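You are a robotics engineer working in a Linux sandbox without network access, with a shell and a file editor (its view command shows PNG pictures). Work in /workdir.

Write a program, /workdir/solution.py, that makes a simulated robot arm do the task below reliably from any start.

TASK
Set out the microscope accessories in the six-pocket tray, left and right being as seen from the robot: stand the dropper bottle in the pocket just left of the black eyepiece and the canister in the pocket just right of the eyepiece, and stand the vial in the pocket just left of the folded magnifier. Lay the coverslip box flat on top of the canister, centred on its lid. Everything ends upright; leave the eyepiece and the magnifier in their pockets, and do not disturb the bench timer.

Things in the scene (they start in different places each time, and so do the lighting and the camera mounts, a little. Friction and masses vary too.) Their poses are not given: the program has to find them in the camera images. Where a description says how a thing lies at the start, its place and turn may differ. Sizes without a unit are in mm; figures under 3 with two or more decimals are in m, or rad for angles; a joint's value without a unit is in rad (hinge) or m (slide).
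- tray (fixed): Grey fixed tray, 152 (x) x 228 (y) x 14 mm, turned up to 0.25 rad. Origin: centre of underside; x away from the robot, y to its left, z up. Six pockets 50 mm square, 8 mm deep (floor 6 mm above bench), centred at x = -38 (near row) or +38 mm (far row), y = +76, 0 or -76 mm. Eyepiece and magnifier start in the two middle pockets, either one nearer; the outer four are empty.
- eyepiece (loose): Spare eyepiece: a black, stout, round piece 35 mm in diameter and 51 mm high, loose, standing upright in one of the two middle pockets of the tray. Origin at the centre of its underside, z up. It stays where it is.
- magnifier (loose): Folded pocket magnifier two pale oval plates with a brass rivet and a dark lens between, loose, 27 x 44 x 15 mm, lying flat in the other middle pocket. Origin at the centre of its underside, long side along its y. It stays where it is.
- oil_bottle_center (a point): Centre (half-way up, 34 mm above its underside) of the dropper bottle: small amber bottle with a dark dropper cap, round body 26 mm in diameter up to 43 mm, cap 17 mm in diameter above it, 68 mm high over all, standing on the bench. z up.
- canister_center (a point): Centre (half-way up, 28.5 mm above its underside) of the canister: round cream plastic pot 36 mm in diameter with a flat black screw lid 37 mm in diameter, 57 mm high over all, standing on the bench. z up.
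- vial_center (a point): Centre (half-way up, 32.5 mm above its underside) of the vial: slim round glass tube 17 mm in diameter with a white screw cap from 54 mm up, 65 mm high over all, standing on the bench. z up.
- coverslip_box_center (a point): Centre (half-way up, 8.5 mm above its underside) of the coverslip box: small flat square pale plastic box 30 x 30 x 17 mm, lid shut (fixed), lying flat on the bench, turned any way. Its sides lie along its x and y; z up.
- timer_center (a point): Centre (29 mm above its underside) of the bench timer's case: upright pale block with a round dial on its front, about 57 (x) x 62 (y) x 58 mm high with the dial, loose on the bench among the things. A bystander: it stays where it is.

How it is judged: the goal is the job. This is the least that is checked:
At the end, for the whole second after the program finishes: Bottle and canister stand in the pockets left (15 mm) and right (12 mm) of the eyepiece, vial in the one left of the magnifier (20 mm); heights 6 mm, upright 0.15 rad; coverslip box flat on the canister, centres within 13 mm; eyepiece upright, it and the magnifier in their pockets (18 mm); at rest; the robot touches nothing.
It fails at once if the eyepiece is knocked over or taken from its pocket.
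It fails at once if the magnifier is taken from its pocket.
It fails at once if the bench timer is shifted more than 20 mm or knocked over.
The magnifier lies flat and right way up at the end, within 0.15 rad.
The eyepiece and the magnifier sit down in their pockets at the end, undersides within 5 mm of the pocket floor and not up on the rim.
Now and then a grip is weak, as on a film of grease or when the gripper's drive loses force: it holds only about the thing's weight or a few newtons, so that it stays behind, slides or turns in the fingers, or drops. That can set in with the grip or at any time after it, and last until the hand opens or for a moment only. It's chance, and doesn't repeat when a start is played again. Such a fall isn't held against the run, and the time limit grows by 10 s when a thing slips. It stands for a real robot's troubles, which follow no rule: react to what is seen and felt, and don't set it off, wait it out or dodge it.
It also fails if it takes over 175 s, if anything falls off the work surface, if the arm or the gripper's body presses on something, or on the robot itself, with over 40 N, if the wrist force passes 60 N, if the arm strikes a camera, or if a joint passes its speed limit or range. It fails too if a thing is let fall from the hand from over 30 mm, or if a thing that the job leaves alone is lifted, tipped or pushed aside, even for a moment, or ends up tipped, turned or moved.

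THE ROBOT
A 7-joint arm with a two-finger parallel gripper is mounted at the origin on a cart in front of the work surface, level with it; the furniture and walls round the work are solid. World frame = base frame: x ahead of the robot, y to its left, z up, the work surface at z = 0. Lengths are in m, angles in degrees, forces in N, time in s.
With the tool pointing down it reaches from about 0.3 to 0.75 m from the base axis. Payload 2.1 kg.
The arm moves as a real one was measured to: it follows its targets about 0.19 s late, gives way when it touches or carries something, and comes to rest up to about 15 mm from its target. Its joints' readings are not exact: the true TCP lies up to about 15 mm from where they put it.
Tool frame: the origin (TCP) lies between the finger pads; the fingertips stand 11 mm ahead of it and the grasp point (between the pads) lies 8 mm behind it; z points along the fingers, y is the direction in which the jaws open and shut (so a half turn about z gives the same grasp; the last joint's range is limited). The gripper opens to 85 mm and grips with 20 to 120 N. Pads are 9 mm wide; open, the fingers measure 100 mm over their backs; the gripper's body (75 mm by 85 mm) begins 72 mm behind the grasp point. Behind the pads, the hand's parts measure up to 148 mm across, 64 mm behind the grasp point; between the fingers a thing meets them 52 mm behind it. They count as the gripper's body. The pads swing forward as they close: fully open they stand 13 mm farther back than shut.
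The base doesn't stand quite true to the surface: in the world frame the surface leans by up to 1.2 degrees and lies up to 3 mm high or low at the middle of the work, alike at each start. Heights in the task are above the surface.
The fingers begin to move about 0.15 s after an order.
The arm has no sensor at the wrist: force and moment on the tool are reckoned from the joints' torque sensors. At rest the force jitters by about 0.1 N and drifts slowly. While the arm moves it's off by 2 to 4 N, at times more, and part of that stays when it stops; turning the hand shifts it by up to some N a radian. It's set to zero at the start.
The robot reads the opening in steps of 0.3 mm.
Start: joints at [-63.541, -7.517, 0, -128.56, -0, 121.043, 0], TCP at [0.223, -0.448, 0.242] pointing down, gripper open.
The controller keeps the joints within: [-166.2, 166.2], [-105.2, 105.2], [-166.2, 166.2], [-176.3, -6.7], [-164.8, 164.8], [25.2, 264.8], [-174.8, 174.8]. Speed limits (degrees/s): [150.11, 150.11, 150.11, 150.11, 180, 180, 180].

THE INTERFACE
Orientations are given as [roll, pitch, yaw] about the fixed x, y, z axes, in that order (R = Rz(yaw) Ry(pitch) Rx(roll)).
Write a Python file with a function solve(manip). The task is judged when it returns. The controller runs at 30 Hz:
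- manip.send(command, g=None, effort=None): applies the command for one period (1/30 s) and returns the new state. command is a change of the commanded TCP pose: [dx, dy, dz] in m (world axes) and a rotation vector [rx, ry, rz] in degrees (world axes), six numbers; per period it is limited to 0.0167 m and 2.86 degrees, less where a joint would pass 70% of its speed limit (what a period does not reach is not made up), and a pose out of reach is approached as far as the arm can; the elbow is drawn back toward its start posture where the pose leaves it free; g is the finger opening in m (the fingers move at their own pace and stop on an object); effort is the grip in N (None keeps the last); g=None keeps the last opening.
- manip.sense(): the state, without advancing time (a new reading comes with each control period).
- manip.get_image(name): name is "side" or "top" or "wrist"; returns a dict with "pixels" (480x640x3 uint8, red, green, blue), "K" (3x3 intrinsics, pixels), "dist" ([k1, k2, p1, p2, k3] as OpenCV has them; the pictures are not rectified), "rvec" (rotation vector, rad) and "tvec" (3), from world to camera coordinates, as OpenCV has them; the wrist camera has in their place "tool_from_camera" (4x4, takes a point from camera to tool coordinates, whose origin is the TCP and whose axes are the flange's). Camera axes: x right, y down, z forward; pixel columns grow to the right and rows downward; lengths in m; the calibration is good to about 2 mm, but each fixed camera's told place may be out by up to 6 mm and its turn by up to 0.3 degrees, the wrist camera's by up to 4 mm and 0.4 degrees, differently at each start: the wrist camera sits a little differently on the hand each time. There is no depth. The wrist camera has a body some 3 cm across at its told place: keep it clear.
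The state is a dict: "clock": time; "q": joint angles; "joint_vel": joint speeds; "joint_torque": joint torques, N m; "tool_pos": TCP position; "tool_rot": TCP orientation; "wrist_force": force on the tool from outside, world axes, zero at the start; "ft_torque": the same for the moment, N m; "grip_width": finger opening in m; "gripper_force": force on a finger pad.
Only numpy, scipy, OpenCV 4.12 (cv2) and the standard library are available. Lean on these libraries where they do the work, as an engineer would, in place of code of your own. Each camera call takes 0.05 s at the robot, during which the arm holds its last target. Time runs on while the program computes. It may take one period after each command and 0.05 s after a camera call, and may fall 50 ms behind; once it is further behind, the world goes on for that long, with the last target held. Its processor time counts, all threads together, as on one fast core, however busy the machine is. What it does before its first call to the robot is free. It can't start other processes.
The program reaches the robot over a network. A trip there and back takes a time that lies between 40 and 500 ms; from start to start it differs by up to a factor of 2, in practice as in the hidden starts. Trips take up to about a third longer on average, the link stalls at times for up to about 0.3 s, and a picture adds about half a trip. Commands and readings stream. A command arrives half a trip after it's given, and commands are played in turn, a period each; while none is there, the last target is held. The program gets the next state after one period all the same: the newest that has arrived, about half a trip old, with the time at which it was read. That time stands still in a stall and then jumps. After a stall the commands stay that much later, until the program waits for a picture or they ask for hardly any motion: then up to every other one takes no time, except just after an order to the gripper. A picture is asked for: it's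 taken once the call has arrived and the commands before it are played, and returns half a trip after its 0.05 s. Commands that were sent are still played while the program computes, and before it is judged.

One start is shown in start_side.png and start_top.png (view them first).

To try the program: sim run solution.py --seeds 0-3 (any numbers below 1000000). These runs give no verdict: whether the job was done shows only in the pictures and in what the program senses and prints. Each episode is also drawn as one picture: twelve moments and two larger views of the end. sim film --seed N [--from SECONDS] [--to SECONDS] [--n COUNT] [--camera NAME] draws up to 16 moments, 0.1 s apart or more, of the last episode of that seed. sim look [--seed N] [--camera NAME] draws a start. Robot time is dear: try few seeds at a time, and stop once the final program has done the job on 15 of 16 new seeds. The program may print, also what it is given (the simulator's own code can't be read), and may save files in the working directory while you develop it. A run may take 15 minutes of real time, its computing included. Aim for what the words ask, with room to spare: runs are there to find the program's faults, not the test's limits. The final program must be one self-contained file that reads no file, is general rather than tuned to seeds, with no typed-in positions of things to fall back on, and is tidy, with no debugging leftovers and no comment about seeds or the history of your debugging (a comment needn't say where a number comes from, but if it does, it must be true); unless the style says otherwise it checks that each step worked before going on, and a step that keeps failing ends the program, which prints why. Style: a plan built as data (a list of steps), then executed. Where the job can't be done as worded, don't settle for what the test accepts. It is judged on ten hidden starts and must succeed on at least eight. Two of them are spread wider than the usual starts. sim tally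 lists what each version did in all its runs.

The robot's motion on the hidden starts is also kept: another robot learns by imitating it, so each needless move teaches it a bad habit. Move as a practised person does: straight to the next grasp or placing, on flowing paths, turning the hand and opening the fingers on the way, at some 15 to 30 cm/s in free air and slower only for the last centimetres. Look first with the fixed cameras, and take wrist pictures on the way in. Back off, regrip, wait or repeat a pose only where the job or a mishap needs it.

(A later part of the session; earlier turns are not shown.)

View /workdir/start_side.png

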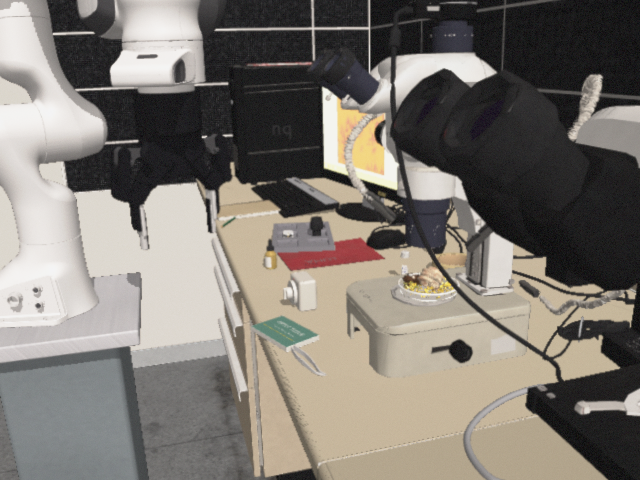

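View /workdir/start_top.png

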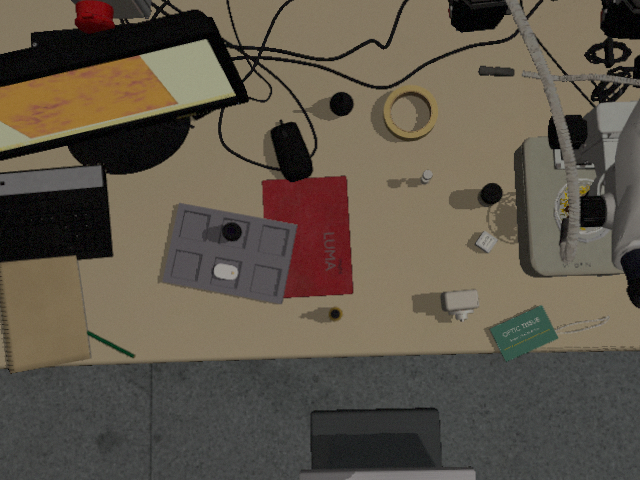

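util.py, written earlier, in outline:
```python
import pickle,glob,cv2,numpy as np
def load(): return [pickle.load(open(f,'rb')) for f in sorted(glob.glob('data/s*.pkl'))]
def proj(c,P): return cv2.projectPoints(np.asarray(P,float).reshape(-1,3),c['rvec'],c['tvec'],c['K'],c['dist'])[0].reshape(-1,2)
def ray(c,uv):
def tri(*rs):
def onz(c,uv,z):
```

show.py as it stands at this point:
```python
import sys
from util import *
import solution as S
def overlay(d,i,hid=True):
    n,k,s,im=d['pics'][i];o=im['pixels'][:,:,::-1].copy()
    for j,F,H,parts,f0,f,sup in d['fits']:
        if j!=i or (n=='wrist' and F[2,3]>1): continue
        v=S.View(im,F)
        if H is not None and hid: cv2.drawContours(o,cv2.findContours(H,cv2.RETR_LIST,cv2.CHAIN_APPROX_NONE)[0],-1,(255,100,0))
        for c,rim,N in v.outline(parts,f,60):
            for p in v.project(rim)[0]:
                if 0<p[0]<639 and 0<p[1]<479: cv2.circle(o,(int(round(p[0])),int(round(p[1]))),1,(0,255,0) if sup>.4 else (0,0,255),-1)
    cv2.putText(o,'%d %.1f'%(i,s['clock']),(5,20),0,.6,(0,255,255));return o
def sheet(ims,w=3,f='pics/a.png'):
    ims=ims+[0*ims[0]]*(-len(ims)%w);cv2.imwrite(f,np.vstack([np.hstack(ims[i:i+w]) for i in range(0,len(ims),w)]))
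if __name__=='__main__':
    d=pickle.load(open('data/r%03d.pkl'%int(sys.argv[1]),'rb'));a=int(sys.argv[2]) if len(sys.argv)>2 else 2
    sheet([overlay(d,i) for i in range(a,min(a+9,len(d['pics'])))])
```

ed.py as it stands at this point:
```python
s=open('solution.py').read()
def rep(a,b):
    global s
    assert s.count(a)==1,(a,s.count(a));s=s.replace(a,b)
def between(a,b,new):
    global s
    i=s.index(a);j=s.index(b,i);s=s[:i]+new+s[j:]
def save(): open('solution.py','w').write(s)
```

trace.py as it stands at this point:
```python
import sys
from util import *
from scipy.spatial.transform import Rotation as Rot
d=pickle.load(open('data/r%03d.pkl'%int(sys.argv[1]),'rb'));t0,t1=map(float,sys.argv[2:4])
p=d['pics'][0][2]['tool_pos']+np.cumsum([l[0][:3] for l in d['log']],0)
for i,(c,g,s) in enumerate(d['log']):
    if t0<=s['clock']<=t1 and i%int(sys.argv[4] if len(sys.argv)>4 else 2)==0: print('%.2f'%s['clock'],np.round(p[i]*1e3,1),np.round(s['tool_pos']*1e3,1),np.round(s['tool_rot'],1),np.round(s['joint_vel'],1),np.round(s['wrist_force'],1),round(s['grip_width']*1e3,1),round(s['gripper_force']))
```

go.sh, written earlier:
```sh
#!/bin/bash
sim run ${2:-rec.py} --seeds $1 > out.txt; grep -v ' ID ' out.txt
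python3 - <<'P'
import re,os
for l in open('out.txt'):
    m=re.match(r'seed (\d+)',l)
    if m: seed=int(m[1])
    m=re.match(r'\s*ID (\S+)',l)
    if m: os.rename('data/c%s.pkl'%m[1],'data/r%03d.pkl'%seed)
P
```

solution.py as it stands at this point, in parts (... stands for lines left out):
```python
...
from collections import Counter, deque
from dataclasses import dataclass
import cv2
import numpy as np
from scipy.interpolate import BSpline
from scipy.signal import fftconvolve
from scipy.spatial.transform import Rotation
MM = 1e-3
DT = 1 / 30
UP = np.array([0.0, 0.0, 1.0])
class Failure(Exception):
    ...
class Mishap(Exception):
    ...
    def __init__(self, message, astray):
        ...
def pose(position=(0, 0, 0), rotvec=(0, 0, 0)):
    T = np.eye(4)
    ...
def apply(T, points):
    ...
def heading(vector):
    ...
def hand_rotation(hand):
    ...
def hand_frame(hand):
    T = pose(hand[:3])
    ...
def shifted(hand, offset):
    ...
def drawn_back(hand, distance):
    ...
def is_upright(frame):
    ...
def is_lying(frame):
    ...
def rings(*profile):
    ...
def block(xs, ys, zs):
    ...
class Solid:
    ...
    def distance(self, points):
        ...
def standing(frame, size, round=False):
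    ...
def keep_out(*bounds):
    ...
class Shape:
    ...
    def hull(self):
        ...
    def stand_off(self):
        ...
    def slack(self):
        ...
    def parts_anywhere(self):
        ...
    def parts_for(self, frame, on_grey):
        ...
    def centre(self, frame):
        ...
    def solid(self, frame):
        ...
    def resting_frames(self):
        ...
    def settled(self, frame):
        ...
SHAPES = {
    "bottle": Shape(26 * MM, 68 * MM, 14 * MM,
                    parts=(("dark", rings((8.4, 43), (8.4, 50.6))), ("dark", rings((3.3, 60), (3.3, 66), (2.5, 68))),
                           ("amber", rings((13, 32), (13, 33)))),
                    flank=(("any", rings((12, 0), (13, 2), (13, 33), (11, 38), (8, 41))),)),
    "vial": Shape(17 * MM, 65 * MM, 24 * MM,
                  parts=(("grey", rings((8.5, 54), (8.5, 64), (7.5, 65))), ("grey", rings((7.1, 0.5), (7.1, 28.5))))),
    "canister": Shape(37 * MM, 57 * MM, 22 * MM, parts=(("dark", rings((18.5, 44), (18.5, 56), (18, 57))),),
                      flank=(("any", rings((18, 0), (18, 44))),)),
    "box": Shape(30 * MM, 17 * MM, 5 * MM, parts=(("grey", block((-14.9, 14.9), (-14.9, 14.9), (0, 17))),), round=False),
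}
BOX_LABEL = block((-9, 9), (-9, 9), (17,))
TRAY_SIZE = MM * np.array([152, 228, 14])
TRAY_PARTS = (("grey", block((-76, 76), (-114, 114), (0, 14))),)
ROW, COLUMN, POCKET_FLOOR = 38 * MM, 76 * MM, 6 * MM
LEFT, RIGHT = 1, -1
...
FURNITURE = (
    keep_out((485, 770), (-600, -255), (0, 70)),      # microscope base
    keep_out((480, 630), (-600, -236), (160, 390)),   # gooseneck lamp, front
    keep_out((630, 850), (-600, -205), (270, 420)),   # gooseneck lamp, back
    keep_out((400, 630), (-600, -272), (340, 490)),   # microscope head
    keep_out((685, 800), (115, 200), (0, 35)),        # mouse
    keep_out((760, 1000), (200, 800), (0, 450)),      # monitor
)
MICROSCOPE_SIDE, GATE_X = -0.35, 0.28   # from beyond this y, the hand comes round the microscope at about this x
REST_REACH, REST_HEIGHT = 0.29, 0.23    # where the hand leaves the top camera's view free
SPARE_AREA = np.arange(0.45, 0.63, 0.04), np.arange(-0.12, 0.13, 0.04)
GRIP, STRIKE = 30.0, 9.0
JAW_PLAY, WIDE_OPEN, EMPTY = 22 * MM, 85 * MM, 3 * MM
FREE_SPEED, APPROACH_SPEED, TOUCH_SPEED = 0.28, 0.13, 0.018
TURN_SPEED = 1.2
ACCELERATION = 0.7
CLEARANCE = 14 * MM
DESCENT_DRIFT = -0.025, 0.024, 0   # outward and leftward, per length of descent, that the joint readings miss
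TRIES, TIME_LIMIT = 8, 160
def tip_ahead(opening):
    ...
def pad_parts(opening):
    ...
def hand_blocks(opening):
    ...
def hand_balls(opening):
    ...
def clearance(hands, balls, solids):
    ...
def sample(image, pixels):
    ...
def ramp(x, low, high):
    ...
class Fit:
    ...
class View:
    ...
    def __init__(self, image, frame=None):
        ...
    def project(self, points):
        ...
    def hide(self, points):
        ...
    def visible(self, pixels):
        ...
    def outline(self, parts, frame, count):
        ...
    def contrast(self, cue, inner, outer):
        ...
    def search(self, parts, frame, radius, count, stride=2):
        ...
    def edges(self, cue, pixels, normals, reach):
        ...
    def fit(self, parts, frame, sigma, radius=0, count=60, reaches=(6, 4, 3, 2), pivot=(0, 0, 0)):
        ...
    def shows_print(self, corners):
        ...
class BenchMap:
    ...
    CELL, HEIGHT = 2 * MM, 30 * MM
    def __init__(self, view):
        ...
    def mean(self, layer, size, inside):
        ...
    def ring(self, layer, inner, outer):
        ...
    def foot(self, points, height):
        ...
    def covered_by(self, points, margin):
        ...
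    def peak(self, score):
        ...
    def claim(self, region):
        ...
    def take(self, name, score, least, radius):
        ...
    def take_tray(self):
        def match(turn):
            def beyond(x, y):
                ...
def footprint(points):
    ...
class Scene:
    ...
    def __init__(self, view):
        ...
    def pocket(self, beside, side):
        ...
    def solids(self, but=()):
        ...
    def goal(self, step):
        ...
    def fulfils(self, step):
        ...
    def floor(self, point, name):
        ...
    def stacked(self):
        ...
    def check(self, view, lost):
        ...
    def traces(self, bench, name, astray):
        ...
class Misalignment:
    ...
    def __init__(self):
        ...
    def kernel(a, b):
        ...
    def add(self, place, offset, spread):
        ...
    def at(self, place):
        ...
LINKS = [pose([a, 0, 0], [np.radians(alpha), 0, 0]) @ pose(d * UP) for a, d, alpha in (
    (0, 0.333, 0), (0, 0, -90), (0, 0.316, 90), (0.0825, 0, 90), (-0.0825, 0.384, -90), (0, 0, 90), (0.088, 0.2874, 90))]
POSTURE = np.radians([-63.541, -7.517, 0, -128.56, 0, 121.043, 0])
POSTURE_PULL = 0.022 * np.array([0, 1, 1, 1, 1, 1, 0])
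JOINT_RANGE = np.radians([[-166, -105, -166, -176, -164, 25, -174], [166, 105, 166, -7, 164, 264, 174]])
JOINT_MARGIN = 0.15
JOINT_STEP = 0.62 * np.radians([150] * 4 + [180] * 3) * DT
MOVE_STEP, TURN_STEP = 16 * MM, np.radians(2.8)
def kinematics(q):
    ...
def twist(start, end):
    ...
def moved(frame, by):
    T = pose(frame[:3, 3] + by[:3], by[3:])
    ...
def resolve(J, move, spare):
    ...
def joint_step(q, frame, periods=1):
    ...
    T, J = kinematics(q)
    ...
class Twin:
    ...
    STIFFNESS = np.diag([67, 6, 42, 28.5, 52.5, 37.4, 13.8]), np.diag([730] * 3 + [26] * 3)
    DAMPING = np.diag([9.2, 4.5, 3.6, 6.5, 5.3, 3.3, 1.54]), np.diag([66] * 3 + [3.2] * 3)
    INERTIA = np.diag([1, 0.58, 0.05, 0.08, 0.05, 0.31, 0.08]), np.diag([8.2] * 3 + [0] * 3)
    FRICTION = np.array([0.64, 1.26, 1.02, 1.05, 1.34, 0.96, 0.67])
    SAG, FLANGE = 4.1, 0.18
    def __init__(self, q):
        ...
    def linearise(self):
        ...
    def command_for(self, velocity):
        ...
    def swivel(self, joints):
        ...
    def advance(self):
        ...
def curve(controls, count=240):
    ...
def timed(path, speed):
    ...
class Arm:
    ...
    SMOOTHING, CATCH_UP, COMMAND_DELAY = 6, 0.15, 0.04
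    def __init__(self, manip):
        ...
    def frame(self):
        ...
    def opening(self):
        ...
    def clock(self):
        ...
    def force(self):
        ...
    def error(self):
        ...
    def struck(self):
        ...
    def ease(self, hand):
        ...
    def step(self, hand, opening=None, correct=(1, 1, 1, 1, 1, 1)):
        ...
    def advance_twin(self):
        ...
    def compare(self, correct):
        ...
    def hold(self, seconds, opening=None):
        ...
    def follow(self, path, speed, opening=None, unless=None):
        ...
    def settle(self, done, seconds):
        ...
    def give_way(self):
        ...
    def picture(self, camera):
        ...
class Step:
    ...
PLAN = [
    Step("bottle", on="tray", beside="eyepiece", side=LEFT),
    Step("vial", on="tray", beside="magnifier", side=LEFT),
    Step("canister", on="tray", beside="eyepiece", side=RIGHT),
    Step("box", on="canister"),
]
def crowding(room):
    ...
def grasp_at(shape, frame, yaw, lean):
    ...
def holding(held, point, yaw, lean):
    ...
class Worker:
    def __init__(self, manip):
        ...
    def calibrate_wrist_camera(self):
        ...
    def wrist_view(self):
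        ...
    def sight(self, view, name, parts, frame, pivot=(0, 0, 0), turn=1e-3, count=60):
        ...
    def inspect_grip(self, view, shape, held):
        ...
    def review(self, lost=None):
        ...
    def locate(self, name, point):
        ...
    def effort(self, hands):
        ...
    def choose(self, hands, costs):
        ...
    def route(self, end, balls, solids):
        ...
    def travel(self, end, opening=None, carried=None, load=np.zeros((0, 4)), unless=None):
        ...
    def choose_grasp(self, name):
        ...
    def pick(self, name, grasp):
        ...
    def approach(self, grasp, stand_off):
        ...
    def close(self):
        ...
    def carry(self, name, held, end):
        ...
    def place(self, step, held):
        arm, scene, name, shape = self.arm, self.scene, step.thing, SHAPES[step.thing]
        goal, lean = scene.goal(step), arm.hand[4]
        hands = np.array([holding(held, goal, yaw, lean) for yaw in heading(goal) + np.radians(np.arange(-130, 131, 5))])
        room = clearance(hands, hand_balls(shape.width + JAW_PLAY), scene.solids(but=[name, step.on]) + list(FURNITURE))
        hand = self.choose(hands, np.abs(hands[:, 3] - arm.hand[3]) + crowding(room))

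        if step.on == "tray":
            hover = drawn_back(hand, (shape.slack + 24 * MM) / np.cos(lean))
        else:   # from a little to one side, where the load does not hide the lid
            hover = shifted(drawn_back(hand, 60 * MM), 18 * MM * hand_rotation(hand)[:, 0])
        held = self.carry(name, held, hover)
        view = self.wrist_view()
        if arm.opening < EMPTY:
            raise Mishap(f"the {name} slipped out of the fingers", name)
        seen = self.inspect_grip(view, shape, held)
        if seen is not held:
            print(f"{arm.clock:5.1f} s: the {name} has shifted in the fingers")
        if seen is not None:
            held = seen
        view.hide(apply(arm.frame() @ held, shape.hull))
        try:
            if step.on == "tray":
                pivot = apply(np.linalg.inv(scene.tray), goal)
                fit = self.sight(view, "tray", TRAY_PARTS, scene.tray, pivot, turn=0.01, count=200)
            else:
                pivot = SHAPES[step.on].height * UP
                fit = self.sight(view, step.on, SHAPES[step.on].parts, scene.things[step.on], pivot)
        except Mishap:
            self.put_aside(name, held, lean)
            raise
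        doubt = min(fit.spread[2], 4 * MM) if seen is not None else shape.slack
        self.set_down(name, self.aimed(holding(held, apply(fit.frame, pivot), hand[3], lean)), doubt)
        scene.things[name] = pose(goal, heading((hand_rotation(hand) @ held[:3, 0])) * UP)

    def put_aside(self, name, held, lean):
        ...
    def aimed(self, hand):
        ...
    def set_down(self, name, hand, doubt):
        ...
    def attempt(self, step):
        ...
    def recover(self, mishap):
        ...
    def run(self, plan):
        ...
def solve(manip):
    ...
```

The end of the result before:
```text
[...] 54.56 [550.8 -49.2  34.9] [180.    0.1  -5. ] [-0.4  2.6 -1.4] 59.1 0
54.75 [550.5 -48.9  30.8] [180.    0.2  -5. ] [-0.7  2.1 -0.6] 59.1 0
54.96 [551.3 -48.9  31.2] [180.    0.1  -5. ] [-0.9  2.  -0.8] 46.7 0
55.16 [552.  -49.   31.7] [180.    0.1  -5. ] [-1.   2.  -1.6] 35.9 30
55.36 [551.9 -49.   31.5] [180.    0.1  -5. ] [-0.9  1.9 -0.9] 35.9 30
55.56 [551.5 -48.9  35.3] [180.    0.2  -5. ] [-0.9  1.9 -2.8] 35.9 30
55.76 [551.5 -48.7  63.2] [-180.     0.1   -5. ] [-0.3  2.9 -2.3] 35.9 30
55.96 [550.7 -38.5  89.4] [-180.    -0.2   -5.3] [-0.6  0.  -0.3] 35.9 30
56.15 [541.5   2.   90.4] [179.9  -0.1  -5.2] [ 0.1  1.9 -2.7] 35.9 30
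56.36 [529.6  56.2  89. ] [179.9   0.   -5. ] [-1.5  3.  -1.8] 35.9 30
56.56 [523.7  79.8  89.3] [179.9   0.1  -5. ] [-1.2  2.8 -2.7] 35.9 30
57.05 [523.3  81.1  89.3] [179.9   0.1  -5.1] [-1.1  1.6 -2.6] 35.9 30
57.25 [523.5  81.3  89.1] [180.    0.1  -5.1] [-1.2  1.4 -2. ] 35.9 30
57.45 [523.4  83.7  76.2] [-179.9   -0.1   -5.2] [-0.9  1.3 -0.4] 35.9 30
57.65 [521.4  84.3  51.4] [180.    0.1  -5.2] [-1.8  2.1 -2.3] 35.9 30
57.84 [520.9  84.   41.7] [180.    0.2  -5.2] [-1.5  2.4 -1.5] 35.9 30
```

```bash
cd /workdir && python3 - <<'E'
from util import *
import solution as S
from show import overlay,sheet
np.set_printoptions(suppress=True,precision=1)
ims=[]
for seed in (9,10,8):
  d=pickle.load(open('data/r%03d.pkl'%seed,'rb'))
  for i,(n,k,s,im) in enumerate(d['pics']):
    if n=='wrist' and s['gripper_force']>10:
        fs=[f for f in d['fits'] if f[0]==i]
        f=fs[0];R=S.Rotation.from_euler('xyz',s['tool_rot'],degrees=True).as_matrix()
        print(seed,i,round(s['clock'],1),len(fs),R.T@(f[5][:3,3]-f[4][:3,3])*1e3,round(f[6],2))
        if seed==9: ims.append(overlay(d,i))
sheet(ims,2)
E
```

View /workdir/pics/a.png

```text
9 8 35.4 2 [ 0.9 -0.  -5.9] 0.8
9 10 45.0 7 [ 0.1 -1.  -0.5] 0.16
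9 13 56.9 2 [ 0.5 -0.  -3.2] 0.97
9 16 69.4 2 [ 2.2 -0.4  2. ] 0.89
10 7 28.7 2 [ 0.4 -0.  -2.1] 0.79
10 9 37.6 7 [0.7 0.5 1.7] 0.35
10 12 49.9 2 [-0.  -0.1  1.1] 1.0
10 15 61.9 2 [0.6 0.1 0.8] 0.89
8 8 35.1 2 [ 0.5 -0.1 -2.9] 0.78
8 14 63.0 2 [ 1.1  0.1 -2.3] 0.96
8 20 90.8 2 [ 1.5 -0.1 -0.5] 1.0
8 27 123.7 2 [1.4 0.3 0.8] 0.92
```

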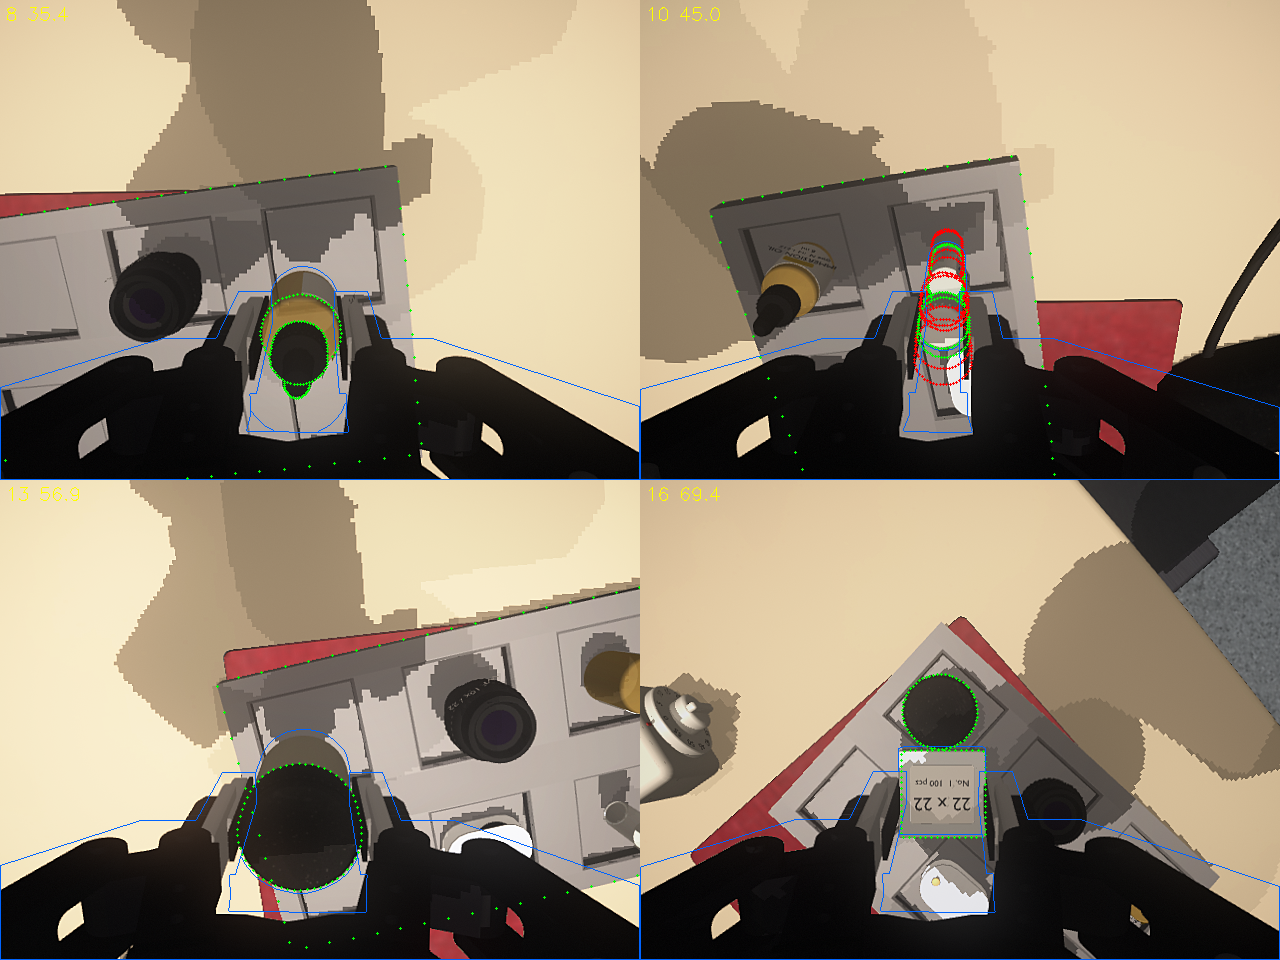

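```bash
cd /workdir && cat > e.py <<'E'
from ed import *
rep('''        if seen is not held:
            print(f"{arm.clock:5.1f} s: the {name} has shifted in the fingers")
''','''        if seen is None or np.linalg.norm((seen - held)[:3, 3]) > 8 * MM:
            print(f"{arm.clock:5.1f} s: the {name} has shifted in the fingers")
''')
save()
E
python3 e.py; ./go.sh 11-13; cat > fin.py <<'E'
import sys
from util import *
import solution as S
np.set_printoptions(suppress=True,precision=1)
for seed in map(int,sys.argv[1:]):
    d=pickle.load(open('data/r%03d.pkl'%seed,'rb'))
    sc=S.Scene(S.View(d['pics'][0][3]));v=S.View(d['pics'][-1][3]);o=[]
    for st in S.PLAN:
        g=sc.goal(st);sc.things[st.thing]=S.pose(g)
        if st.thing=='canister':continue
        p=S.SHAPES[st.thing].parts_anywhere;p=p[:1] if st.thing=='vial' else p
        f=max((v.fit(p,S.pose(g,a*S.UP),[4e-3,4e-3]+[1e-4]*3+[.1],radius=4,count=32,reaches=(2,2)) for a in (np.radians(np.arange(0,90,10)) if st.thing=='box' else [0])),key=lambda f:f.support)
        o+=[st.thing,(f.frame[:2,3]-g[:2])*1e3,round(f.support,2)]
    print(seed,*o)
E
python3 fin.py 9 10 11 12 13; sed -n 1,40p util.py
```

```text
seed 11: ran (44.72 s, 0.82 s of it while the program computed)
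  peaks (forces smoothed over 0.04 s; joint_speed as a share of its limit): {'wrist_N': 5.98, 'joint_speed': 0.39}
  printed:
      9.2 s: the bottle has shifted in the fingers
     13.0 s: placed the bottle
     22.5 s: placed the vial
     31.7 s: placed the canister
     37.8 s: the box has shifted in the fingers
     40.6 s: placed the box
    Done: the top camera shows everything in its place.
seed 12: ran (41.82 s, 0.75 s of it while the program computed)
  peaks (forces smoothed over 0.04 s; joint_speed as a share of its limit): {'wrist_N': 5.53, 'joint_speed': 0.44}
  printed:
     10.7 s: placed the bottle
     19.1 s: placed the vial
     27.5 s: placed the canister
     37.5 s: placed the box
    Done: the top camera shows everything in its place.
seed 13: ran (54.24 s, 1.43 s of it while the program computed)
  peaks (forces smoothed over 0.04 s; joint_speed as a share of its limit): {'wrist_N': 5.66, 'joint_speed': 0.62}
  printed:
      9.9 s: placed the bottle
     19.4 s: placed the vial
     28.7 s: placed the canister
     36.6 s: the box did not touch down where it should
     42.4 s: found the canister fallen over
     43.6 s: found the box upright
     46.4 s: the wrist camera does not see the canister
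    Stopped: the canister is nowhere to be found.
seed 11 drawn, picture: /workdir/pics/film_37_11.png
seed 12 drawn, picture: /workdir/pics/film_37_12.png
seed 13 drawn, picture: /workdir/pics/film_37_13.png
3 run
9 bottle [ 1.8 -0.1] 1.0 vial [3.4 0.6] 0.78 box [ 2.9 -0.3] 1.0
10 bottle [2.  0.3] 0.92 vial [ 1.6 -1. ] 0.84 box [ 1.1 -0.7] 0.94
11 bottle [ 3.2 -0.1] 0.79 vial [3.  2.5] 0.72 box [ 2.6 -0.7] 1.0
12 bottle [ 0.1 -0.6] 1.0 vial [1.2 2.9] 0.75 box [1.7 0.6] 1.0
import pickle,glob,cv2,numpy as np
np.set_printoptions(precision=4,suppress=True,linewidth=170)
def load(): return [pickle.load(open(f,'rb')) for f in sorted(glob.glob('data/s*.pkl'))]
def proj(c,P): return cv2.projectPoints(np.asarray(P,float).reshape(-1,3),c['rvec'],c['tvec'],c['K'],c['dist'])[0].reshape(-1,2)
def ray(c,uv):
    R=cv2.Rodrigues(c['rvec'])[0];o=-R.T@c['tvec']
    n=cv2.undistortPoints(np.array([[uv]],float),c['K'],c['dist'])[0,0]
    d=R.T@np.r_[n,1];return o,d/np.linalg.norm(d)
def tri(*rs):
    A=sum(np.eye(3)-np.outer(d,d) for o,d in rs);b=sum((np.eye(3)-np.outer(d,d))@o for o,d in rs)
    p=np.linalg.solve(A,b);return p,[round(np.linalg.norm(np.cross(p-o,d)),4) for o,d in rs]
def onz(c,uv,z):
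    o,d=ray(c,uv);return o+d*(z-o[2])/d[2]
def plot(rows,f='pics/a.png',W=1800,H=190):
    ims=[]
    for title,t,Y,lim in rows:
        im=np.full((H,W,3),255,'u1');t=np.asarray(t);x=(t-t[0])/(t[-1]-t[0])*(W-1)
        for s in range(int(t[0])+1,int(t[-1])+1): xx=int((s-t[0])/(t[-1]-t[0])*(W-1));cv2.line(im,(xx,0),(xx,H),(230,230,230));cv2.putText(im,str(s),(xx,H-3),0,.35,(0,0,0))
        cv2.line(im,(0,H//2),(W,H//2),(180,180,180));cv2.line(im,(0,0),(W,0),(0,0,0))
        for y,c in zip(np.asarray(Y).reshape(len(t),-1).T,[(0,0,255),(0,160,0),(255,0,0),(0,180,200),(200,0,200),(200,180,0),(0,0,0)]):
            cv2.polylines(im,[np.c_[x,np.clip(H/2-y/lim*H/2,0,H)].astype(np.int32)],False,c,1,cv2.LINE_AA)
        cv2.putText(im,'%s +-%g'%(title,lim),(3,14),0,.5,(0,0,0));ims.append(im)
    cv2.imwrite(f,np.vstack(ims))
Traceback (most recent call last):
  File "/workdir/fin.py", line 7, in <module>
    sc=S.Scene(S.View(d['pics'][0][3]));v=S.View(d['pics'][-1][3]);o=[]
                                          ~~~~~~^^^^^^^^^^^^^^^^^^
  File "/workdir/solution.py", line 279, in __init__
    self.frame = np.linalg.inv(pose(image["tvec"], image["rvec"])) if frame is None else frame
                                    ~~~~~^^^^^^^^
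KeyError: 'tvec'
```

View /workdir/pics/film_37_13.png

```bash
cd /workdir && python3 trace.py 13 25.5 38 3 | sed -E 's/\[[^]]*\] \[([^]]*)\] \[([^]]*)\] \[[^]]*\]/[\1] [\2]/'; python3 show.py 13 6
```

View /workdir/pics/a.png

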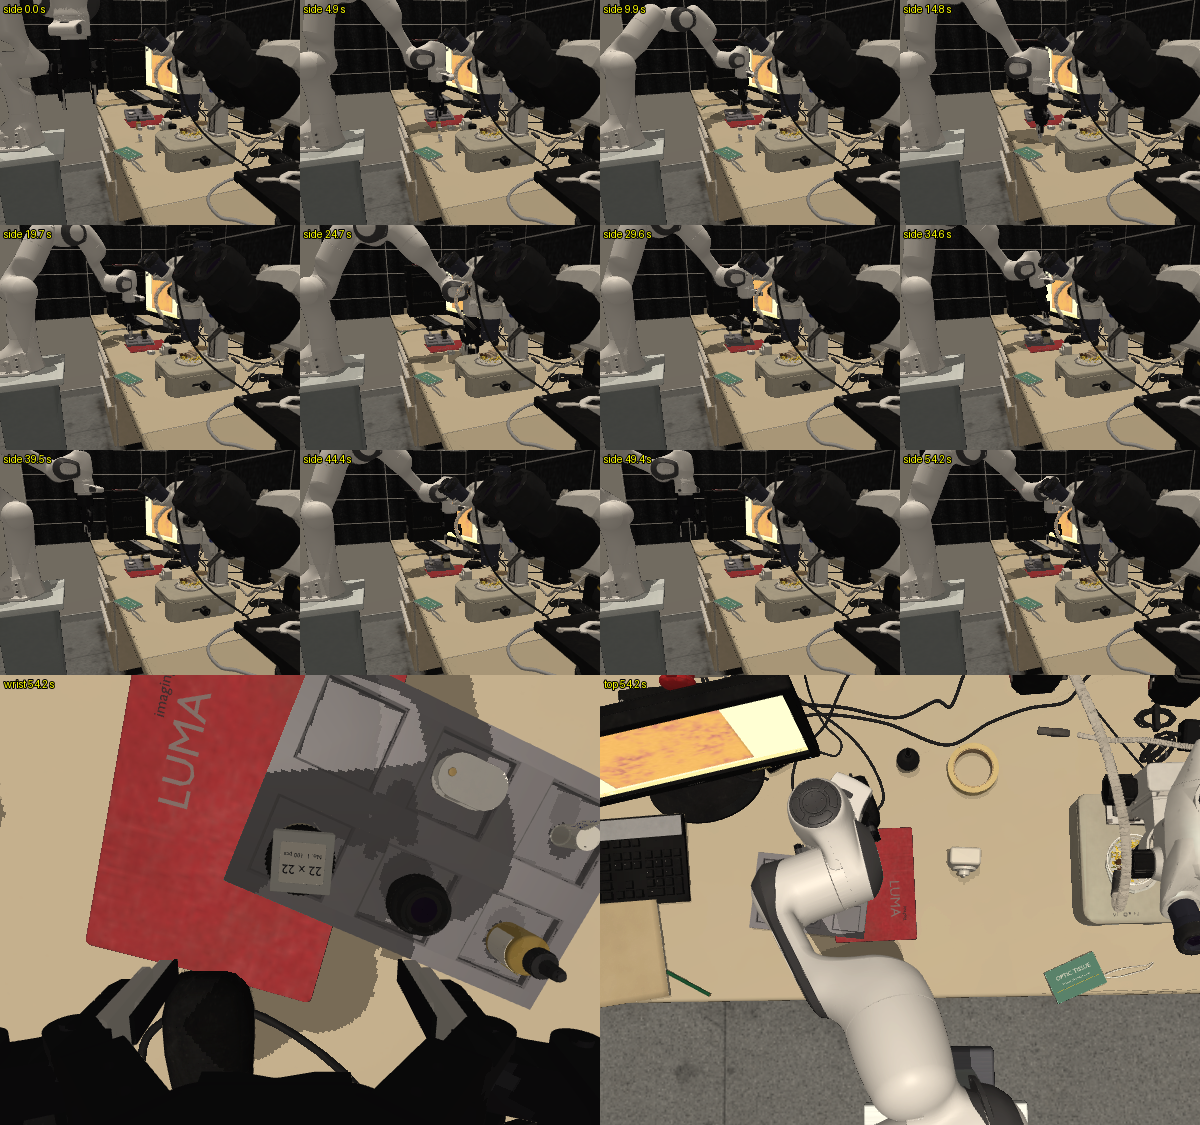

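```text
25.57 [ 625.4 -114.2  139.6] [179.9  -0.2  38. ] [ 4.8 -4.4  0.9] 35.9 30
25.67 [623.3 -92.3 143.6] [179.9  -0.2  37.9] [ 4.8 -4.   0.5] 35.9 30
25.77 [620.1 -61.3 143.4] [179.9  -0.1  37.9] [ 4.2 -2.7  0.1] 35.9 30
25.87 [617.4 -34.8 142.5] [179.9   0.   37.9] [ 4.6 -2.   0.5] 35.9 30
25.98 [614.2  -4.7 142.1] [180.    0.1  37.7] [ 4.1 -2.  -0.4] 35.9 30
26.07 [611.3  22.3 142. ] [180.    0.1  37.6] [ 3.8 -2.7 -0.8] 35.9 30
26.18 [608.6  49.3 142. ] [-180.     0.1   37.4] [ 3.8 -2.7 -0.7] 35.9 30
26.27 [605.9  76.6 142.1] [-180.     0.1   37.2] [ 4.1 -2.8 -0.4] 35.9 30
26.38 [603.4 104.1 142.1] [-179.9    0.1   37.1] [ 3.8 -2.8 -0.2] 35.9 30
26.48 [601.2 129.3 140.4] [-179.9    0.1   37.1] [ 4.  -1.2  1. ] 35.9 30
26.57 [599.7 149.3 132.7] [180.   0.  37.] [ 3.8 -1.5  1.5] 35.9 30
26.68 [598.4 162.2 118. ] [180.    0.1  37. ] [ 3.1 -2.  -0.3] 35.9 30
26.77 [597.6 168.5 103.4] [-180.     0.2   36.9] [ 2.6 -1.2 -0.2] 35.9 30
27.33 [597.2 171.2  92.5] [-179.9    0.2   36.9] [ 3.8 -1.7  0.3] 35.9 30
27.43 [597.2 171.3  92.5] [-179.9    0.2   36.9] [ 3.9 -1.7  0.3] 35.9 30
27.53 [597.3 171.2  92.5] [-179.9    0.2   36.9] [ 3.7 -1.8  0.3] 35.9 30
27.63 [598.  171.8  91.3] [180.    0.   36.9] [ 3.9 -1.5  1.4] 35.9 30
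27.73 [597.9 172.4  84.9] [179.9  -0.1  37. ] [ 4.2 -1.7  2.2] 35.9 30
27.83 [596.8 172.8  73.1] [180.   -0.1  37. ] [ 3.6 -2.2  1.1] 35.9 30
27.93 [595.6 173.   59.5] [-180.    -0.1   37. ] [ 4.  -2.   0.2] 35.9 30
28.02 [594.9 173.   49.3] [-179.9    0.1   37. ] [ 3.8 -2.3 -0.3] 35.9 30
28.13 [594.5 172.8  43.3] [-179.9    0.1   37. ] [ 3.8 -2.5  0.6] 35.9 30
28.23 [594.7 172.6  41.8] [-179.9    0.1   37. ] [ 3.7 -2.5  1.4] 35.9 30
28.33 [595.  172.6  40.4] [-179.9    0.1   37. ] [ 3.4 -2.7  1.3] 35.9 30
28.43 [595.7 172.7  39.9] [-180.    0.   37.] [ 3.  -3.   1.3] 35.9 30
28.53 [596.1 172.8  39.8] [-180.    0.   37.] [ 1.8 -3.1  4.3] 35.9 30
28.63 [596.1 172.8  39.7] [180.   0.  37.] [ 1.5 -3.3  5.4] 35.9 30
28.73 [596.2 172.8  39.7] [180.  -0.  37.] [ 1.5 -3.5  5.7] 35.9 30
28.82 [596.2 172.9  39.7] [180.   0.  37.] [ 2.5 -2.9  1.1] 39.4 0
28.93 [596.  173.   39.8] [-180.    0.   37.] [ 3.  -3.1  1.5] 55.6 0
29.03 [595.9 173.2  39.9] [-180.     0.    36.9] [ 3.2 -3.2  1.1] 59.1 0
29.12 [595.6 173.3  40.7] [-179.9    0.    36.9] [ 3.  -3.3  0.3] 59.1 0
29.23 [595.3 173.2  46.8] [-179.9    0.1   37. ] [ 3.3 -2.5 -1. ] 59.1 0
29.32 [595.4 173.1  59.1] [-179.9    0.1   37. ] [ 3.4 -3.1 -1.2] 59.1 0
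29.43 [596.4 171.3  73. ] [-180.    -0.4   36.7] [ 4.8 -1.3 -1.3] 59.1 0
29.53 [595.5 163.5  80.4] [179.9  -1.2  35.5] [ 5.1 -1.  -0. ] 59.1 0
29.62 [592.7 149.4  82.3] [179.9  -2.4  33.3] [ 5.3 -2.  -0.5] 59.1 0
29.73 [587.7 126.7  81.8] [179.9  -4.2  29.7] [ 3.6 -1.6 -0.2] 59.1 0
29.83 [582.6 105.3  81.6] [179.9  -6.   25.8] [ 3.3 -3.3  0.1] 54.4 0
29.93 [577.9  85.5  82.5] [179.9  -8.1  21.7] [ 2.5 -2.4  0.4] 52.0 0
30.03 [572.8  65.9  83.5] [180.  -10.1  17.7] [ 2.7 -2.6  0.1] 52.0 0
30.12 [567.4  46.7  84. ] [-180.   -11.7   14.5] [ 1.9 -2.3 -1.1] 52.0 0
30.23 [561.5  26.   83.6] [-179.9  -12.8   12.4] [ 1.8 -3.1  0.7] 52.0 0
30.33 [557.3   8.1  78.8] [-179.9  -13.4   11.4] [ 1.2 -3.6  0.6] 52.0 0
30.43 [555.6   0.6  70.3] [-179.9  -13.7   11.2] [ 1.6 -3.2  0.3] 52.0 0
30.53 [555.   -0.6  63.8] [-179.9  -13.7   11.2] [ 2.  -2.5 -0.9] 52.0 0
31.01 [555.1  -1.4  62.4] [-179.9  -13.7   11.2] [ 2.2 -2.6 -0. ] 52.0 0
31.12 [555.1  -1.5  62.4] [-179.9  -13.7   11.2] [ 2.2 -2.6  0.1] 52.0 0
31.22 [555.1  -1.5  62.4] [-179.9  -13.7   11.2] [ 2.1 -2.5 -0.1] 52.0 0
31.32 [556.2  -2.   61.7] [180.  -13.9  11.2] [ 2.1 -3.   0.7] 52.0 0
31.42 [557.6  -2.   56.1] [179.9 -14.   11.3] [ 2.1 -3.1  1.2] 52.0 0
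31.51 [559.5  -1.2  46.3] [179.8 -14.1  11.5] [ 1.2 -2.4  0.7] 52.0 0
31.61 [561.9  -0.5  33.6] [179.9 -14.   11.5] [ 1.6 -3.  -0.1] 52.0 0
31.72 [564.2  -0.1  21.1] [179.9 -13.9  11.4] [ 2.9 -3.2 -0. ] 52.0 0
31.82 [565.4   0.   14.4] [179.9 -13.8  11.4] [ 3.2 -2.7 -0.5] 52.0 0
31.91 [565.7   0.1  13.3] [179.9 -13.8  11.4] [ 2.7 -2.8  0.9] 52.0 0
32.02 [566.1   0.2  13.5] [180.  -13.8  11.3] [ 2.9 -3.   0.8] 52.0 0
32.12 [566.3   0.2  13.7] [180.  -13.9  11.3] [ 3.1 -3.1  0.8] 48.5 0
32.22 [566.4   0.2  13.7] [180.  -13.9  11.3] [ 3.  -3.1  0.8] 33.5 0
32.32 [567.2   0.1  14.4] [180.  -14.   11.3] [ 3.5 -2.8  0.6] 28.8 31
32.41 [567.2   0.1  14.4] [180.  -14.   11.3] [ 3.3 -2.7  0.7] 28.8 31
32.52 [567.2   0.1  14.4] [180.  -14.   11.3] [ 3.3 -2.7  0.3] 28.8 31
32.62 [567.2   0.1  14.4] [180.  -14.   11.3] [ 3.4 -2.8  0.4] 28.8 31
32.72 [566.6   0.2  16.2] [-180.   -13.9   11.2] [ 3.3 -2.1 -0.1] 28.8 31
32.82 [565.   -0.6  23.3] [-180.   -13.8   11.2] [ 3.6 -2.6 -2.5] 28.8 31
32.91 [564.1  -1.9  36.5] [180.  -13.7  11.2] [ 2.3 -3.  -1. ] 28.8 31
33.02 [563.8  -2.9  60. ] [179.9 -13.7  11.2] [ 2.4 -2.2 -1.4] 28.8 31
33.12 [563.9  -2.9  87.5] [179.9 -13.9  11.2] [ 1.9 -2.1 -1.2] 28.8 31
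33.22 [563.7  -0.6 114.7] [179.8 -14.1  11.2] [ 1.9 -2.9 -0.4] 28.8 31
33.32 [564.5   5.9 135.4] [179.9 -14.3  11.2] [ 1.2 -3.9  0.8] 28.8 31
33.42 [566.   17.2 145.7] [179.9 -14.3  11.2] [ 1.6 -4.4  0.5] 28.8 31
33.52 [568.3  33.4 147.3] [179.9 -14.2  11.3] [ 1.1 -4.1 -1.3] 28.8 31
33.62 [572.4  55.1 145.7] [-180.   -14.    11.5] [ 2.1 -4.2 -1.5] 28.8 31
33.72 [577.7  81.8 144.7] [-179.9  -13.9   11.7] [ 1.6 -2.  -0.3] 28.8 31
33.82 [583.6 109.5 144.5] [-179.9  -13.8   11.9] [ 2.1 -1.7  0.9] 28.8 31
33.92 [589.  134.7 144.5] [-179.9  -13.8   12. ] [ 2.2 -1.3  0.3] 28.8 31
34.01 [592.9 152.8 144.6] [-179.9  -13.8   12. ] [ 1.8 -1.3 -0.9] 28.8 31
34.12 [596.  165.9 144.7] [-180.   -13.8   12. ] [ 2.2 -1.4 -1.1] 28.8 31
34.22 [597.5 171.4 144.8] [-180.   -13.8   12. ] [ 1.3 -0.5 -1.2] 28.8 31
34.64 [597.7 172.9 145. ] [-180.   -13.9   12. ] [ 1.  -1.3 -0.8] 28.8 31
34.73 [597.7 173.  145. ] [-180.   -13.9   12. ] [ 0.9 -1.2 -1. ] 28.8 31
34.84 [597.7 173.  145. ] [-180.   -13.9   12. ] [ 1.  -1.2 -1. ] 28.8 31
34.93 [597.7 173.3 144.3] [-179.9  -14.    11.9] [ 1.3 -1.1  0.1] 28.8 31
35.04 [596.9 173.7 138.3] [-179.9  -14.1   11.8] [ 1.5 -1.1 -0.6] 28.8 31
35.14 [595.  174.  126.9] [-180.   -14.1   11.8] [ 1.8 -1.2 -0.5] 28.8 31
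35.24 [593.2 174.2 113.6] [-180.   -14.    11.8] [ 1.5 -2.1 -0.6] 28.8 31
35.34 [592.1 174.3 101.1] [-180.   -13.9   11.8] [ 1.8 -2.5 -0.7] 28.8 31
35.44 [591.7 174.3  92.7] [-180.   -13.8   11.9] [ 2.3 -2.3 -1. ] 28.8 31
35.54 [591.9 174.3  89.6] [-179.9  -13.8   11.8] [ 1.9 -1.8  0.1] 28.8 31
35.64 [592.2 174.3  88.6] [-179.9  -13.9   11.8] [ 1.9 -1.9  0.6] 28.8 31
35.74 [592.3 174.5  86.8] [-179.9  -13.9   11.9] [ 2.1 -1.6  0.4] 28.8 31
35.84 [592.2 174.7  84.6] [-179.9  -13.9   11.9] [ 2.2 -2.   0.4] 28.8 31
35.93 [592.1 174.9  82.6] [-179.9  -13.9   11.9] [ 2.3 -2.4  0.1] 28.8 31
36.04 [592.1 175.   80.5] [-180.   -13.9   12. ] [ 2.4 -2.9  0. ] 28.8 31
36.14 [592.2 174.9  79. ] [-180.   -13.9   12. ] [ 2.4 -2.8  0.7] 28.8 31
36.24 [592.8 175.1  78.9] [-180.   -14.1   12. ] [ 2.9 -2.2  0.4] 28.8 31
36.33 [593.2 175.3  78.9] [-180.   -14.2   12. ] [ 2.7 -2.4  1.1] 28.8 31
36.44 [593.7 175.4  78.8] [-180.   -14.3   12. ] [ 1.2 -2.7  4. ] 28.8 31
36.54 [594.1 175.5  78.8] [-180.   -14.3   12. ] [ 1.5 -2.5  3.9] 28.8 31
36.64 [594.3 175.6  78.8] [-180.   -14.5   12. ] [ 0.5 -3.1  5.5] 28.8 32
36.74 [593.8 175.5  78.5] [-180.   -14.4   12. ] [ 2.4 -2.5 -0.6] 37.0 0
36.84 [592.2 174.8  78.4] [180.  -14.1  12. ] [ 2.6 -1.8 -0.4] 51.2 0
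36.93 [591.9 174.7  79.1] [-180.   -14.1   11.9] [ 2.7 -1.8 -0.8] 49.7 0
37.04 [591.7 174.6  78.9] [-180.   -14.    11.9] [ 2.5 -2.1 -0.7] 40.0 0
37.14 [591.6 174.6  78.8] [-180.   -14.    11.9] [ 2.5 -2.1 -0.5] 40.0 0
37.24 [591.6 174.6  78.9] [-180.   -14.    11.9] [ 2.5 -2.  -0.8] 40.0 0
37.34 [591.  174.3  81.2] [-180.   -13.9   12. ] [ 2.3 -1.8 -1.8] 40.0 0
37.44 [590.1 173.8  90.1] [180.  -13.9  12.1] [ 2.6 -1.6 -2.1] 40.0 0
37.54 [589.2 173.2 107.9] [180.  -13.9  12.1] [ 2.2 -1.4 -1.8] 40.0 0
37.64 [587.6 172.7 133.2] [179.9 -14.   12.1] [ 1.4 -1.8 -0.9] 40.0 0
37.74 [586.4 172.7 160.7] [179.9 -14.1  12.1] [ 1.8 -2.1 -1.7] 40.0 0
37.84 [582.3 171.8 185.4] [179.9 -14.1  12. ] [ 1.5 -2.8 -1. ] 40.0 0
37.94 [572.2 168.9 205.1] [179.9 -13.6  11.9] [ 2.7 -1.6 -0.3] 40.0 0
```

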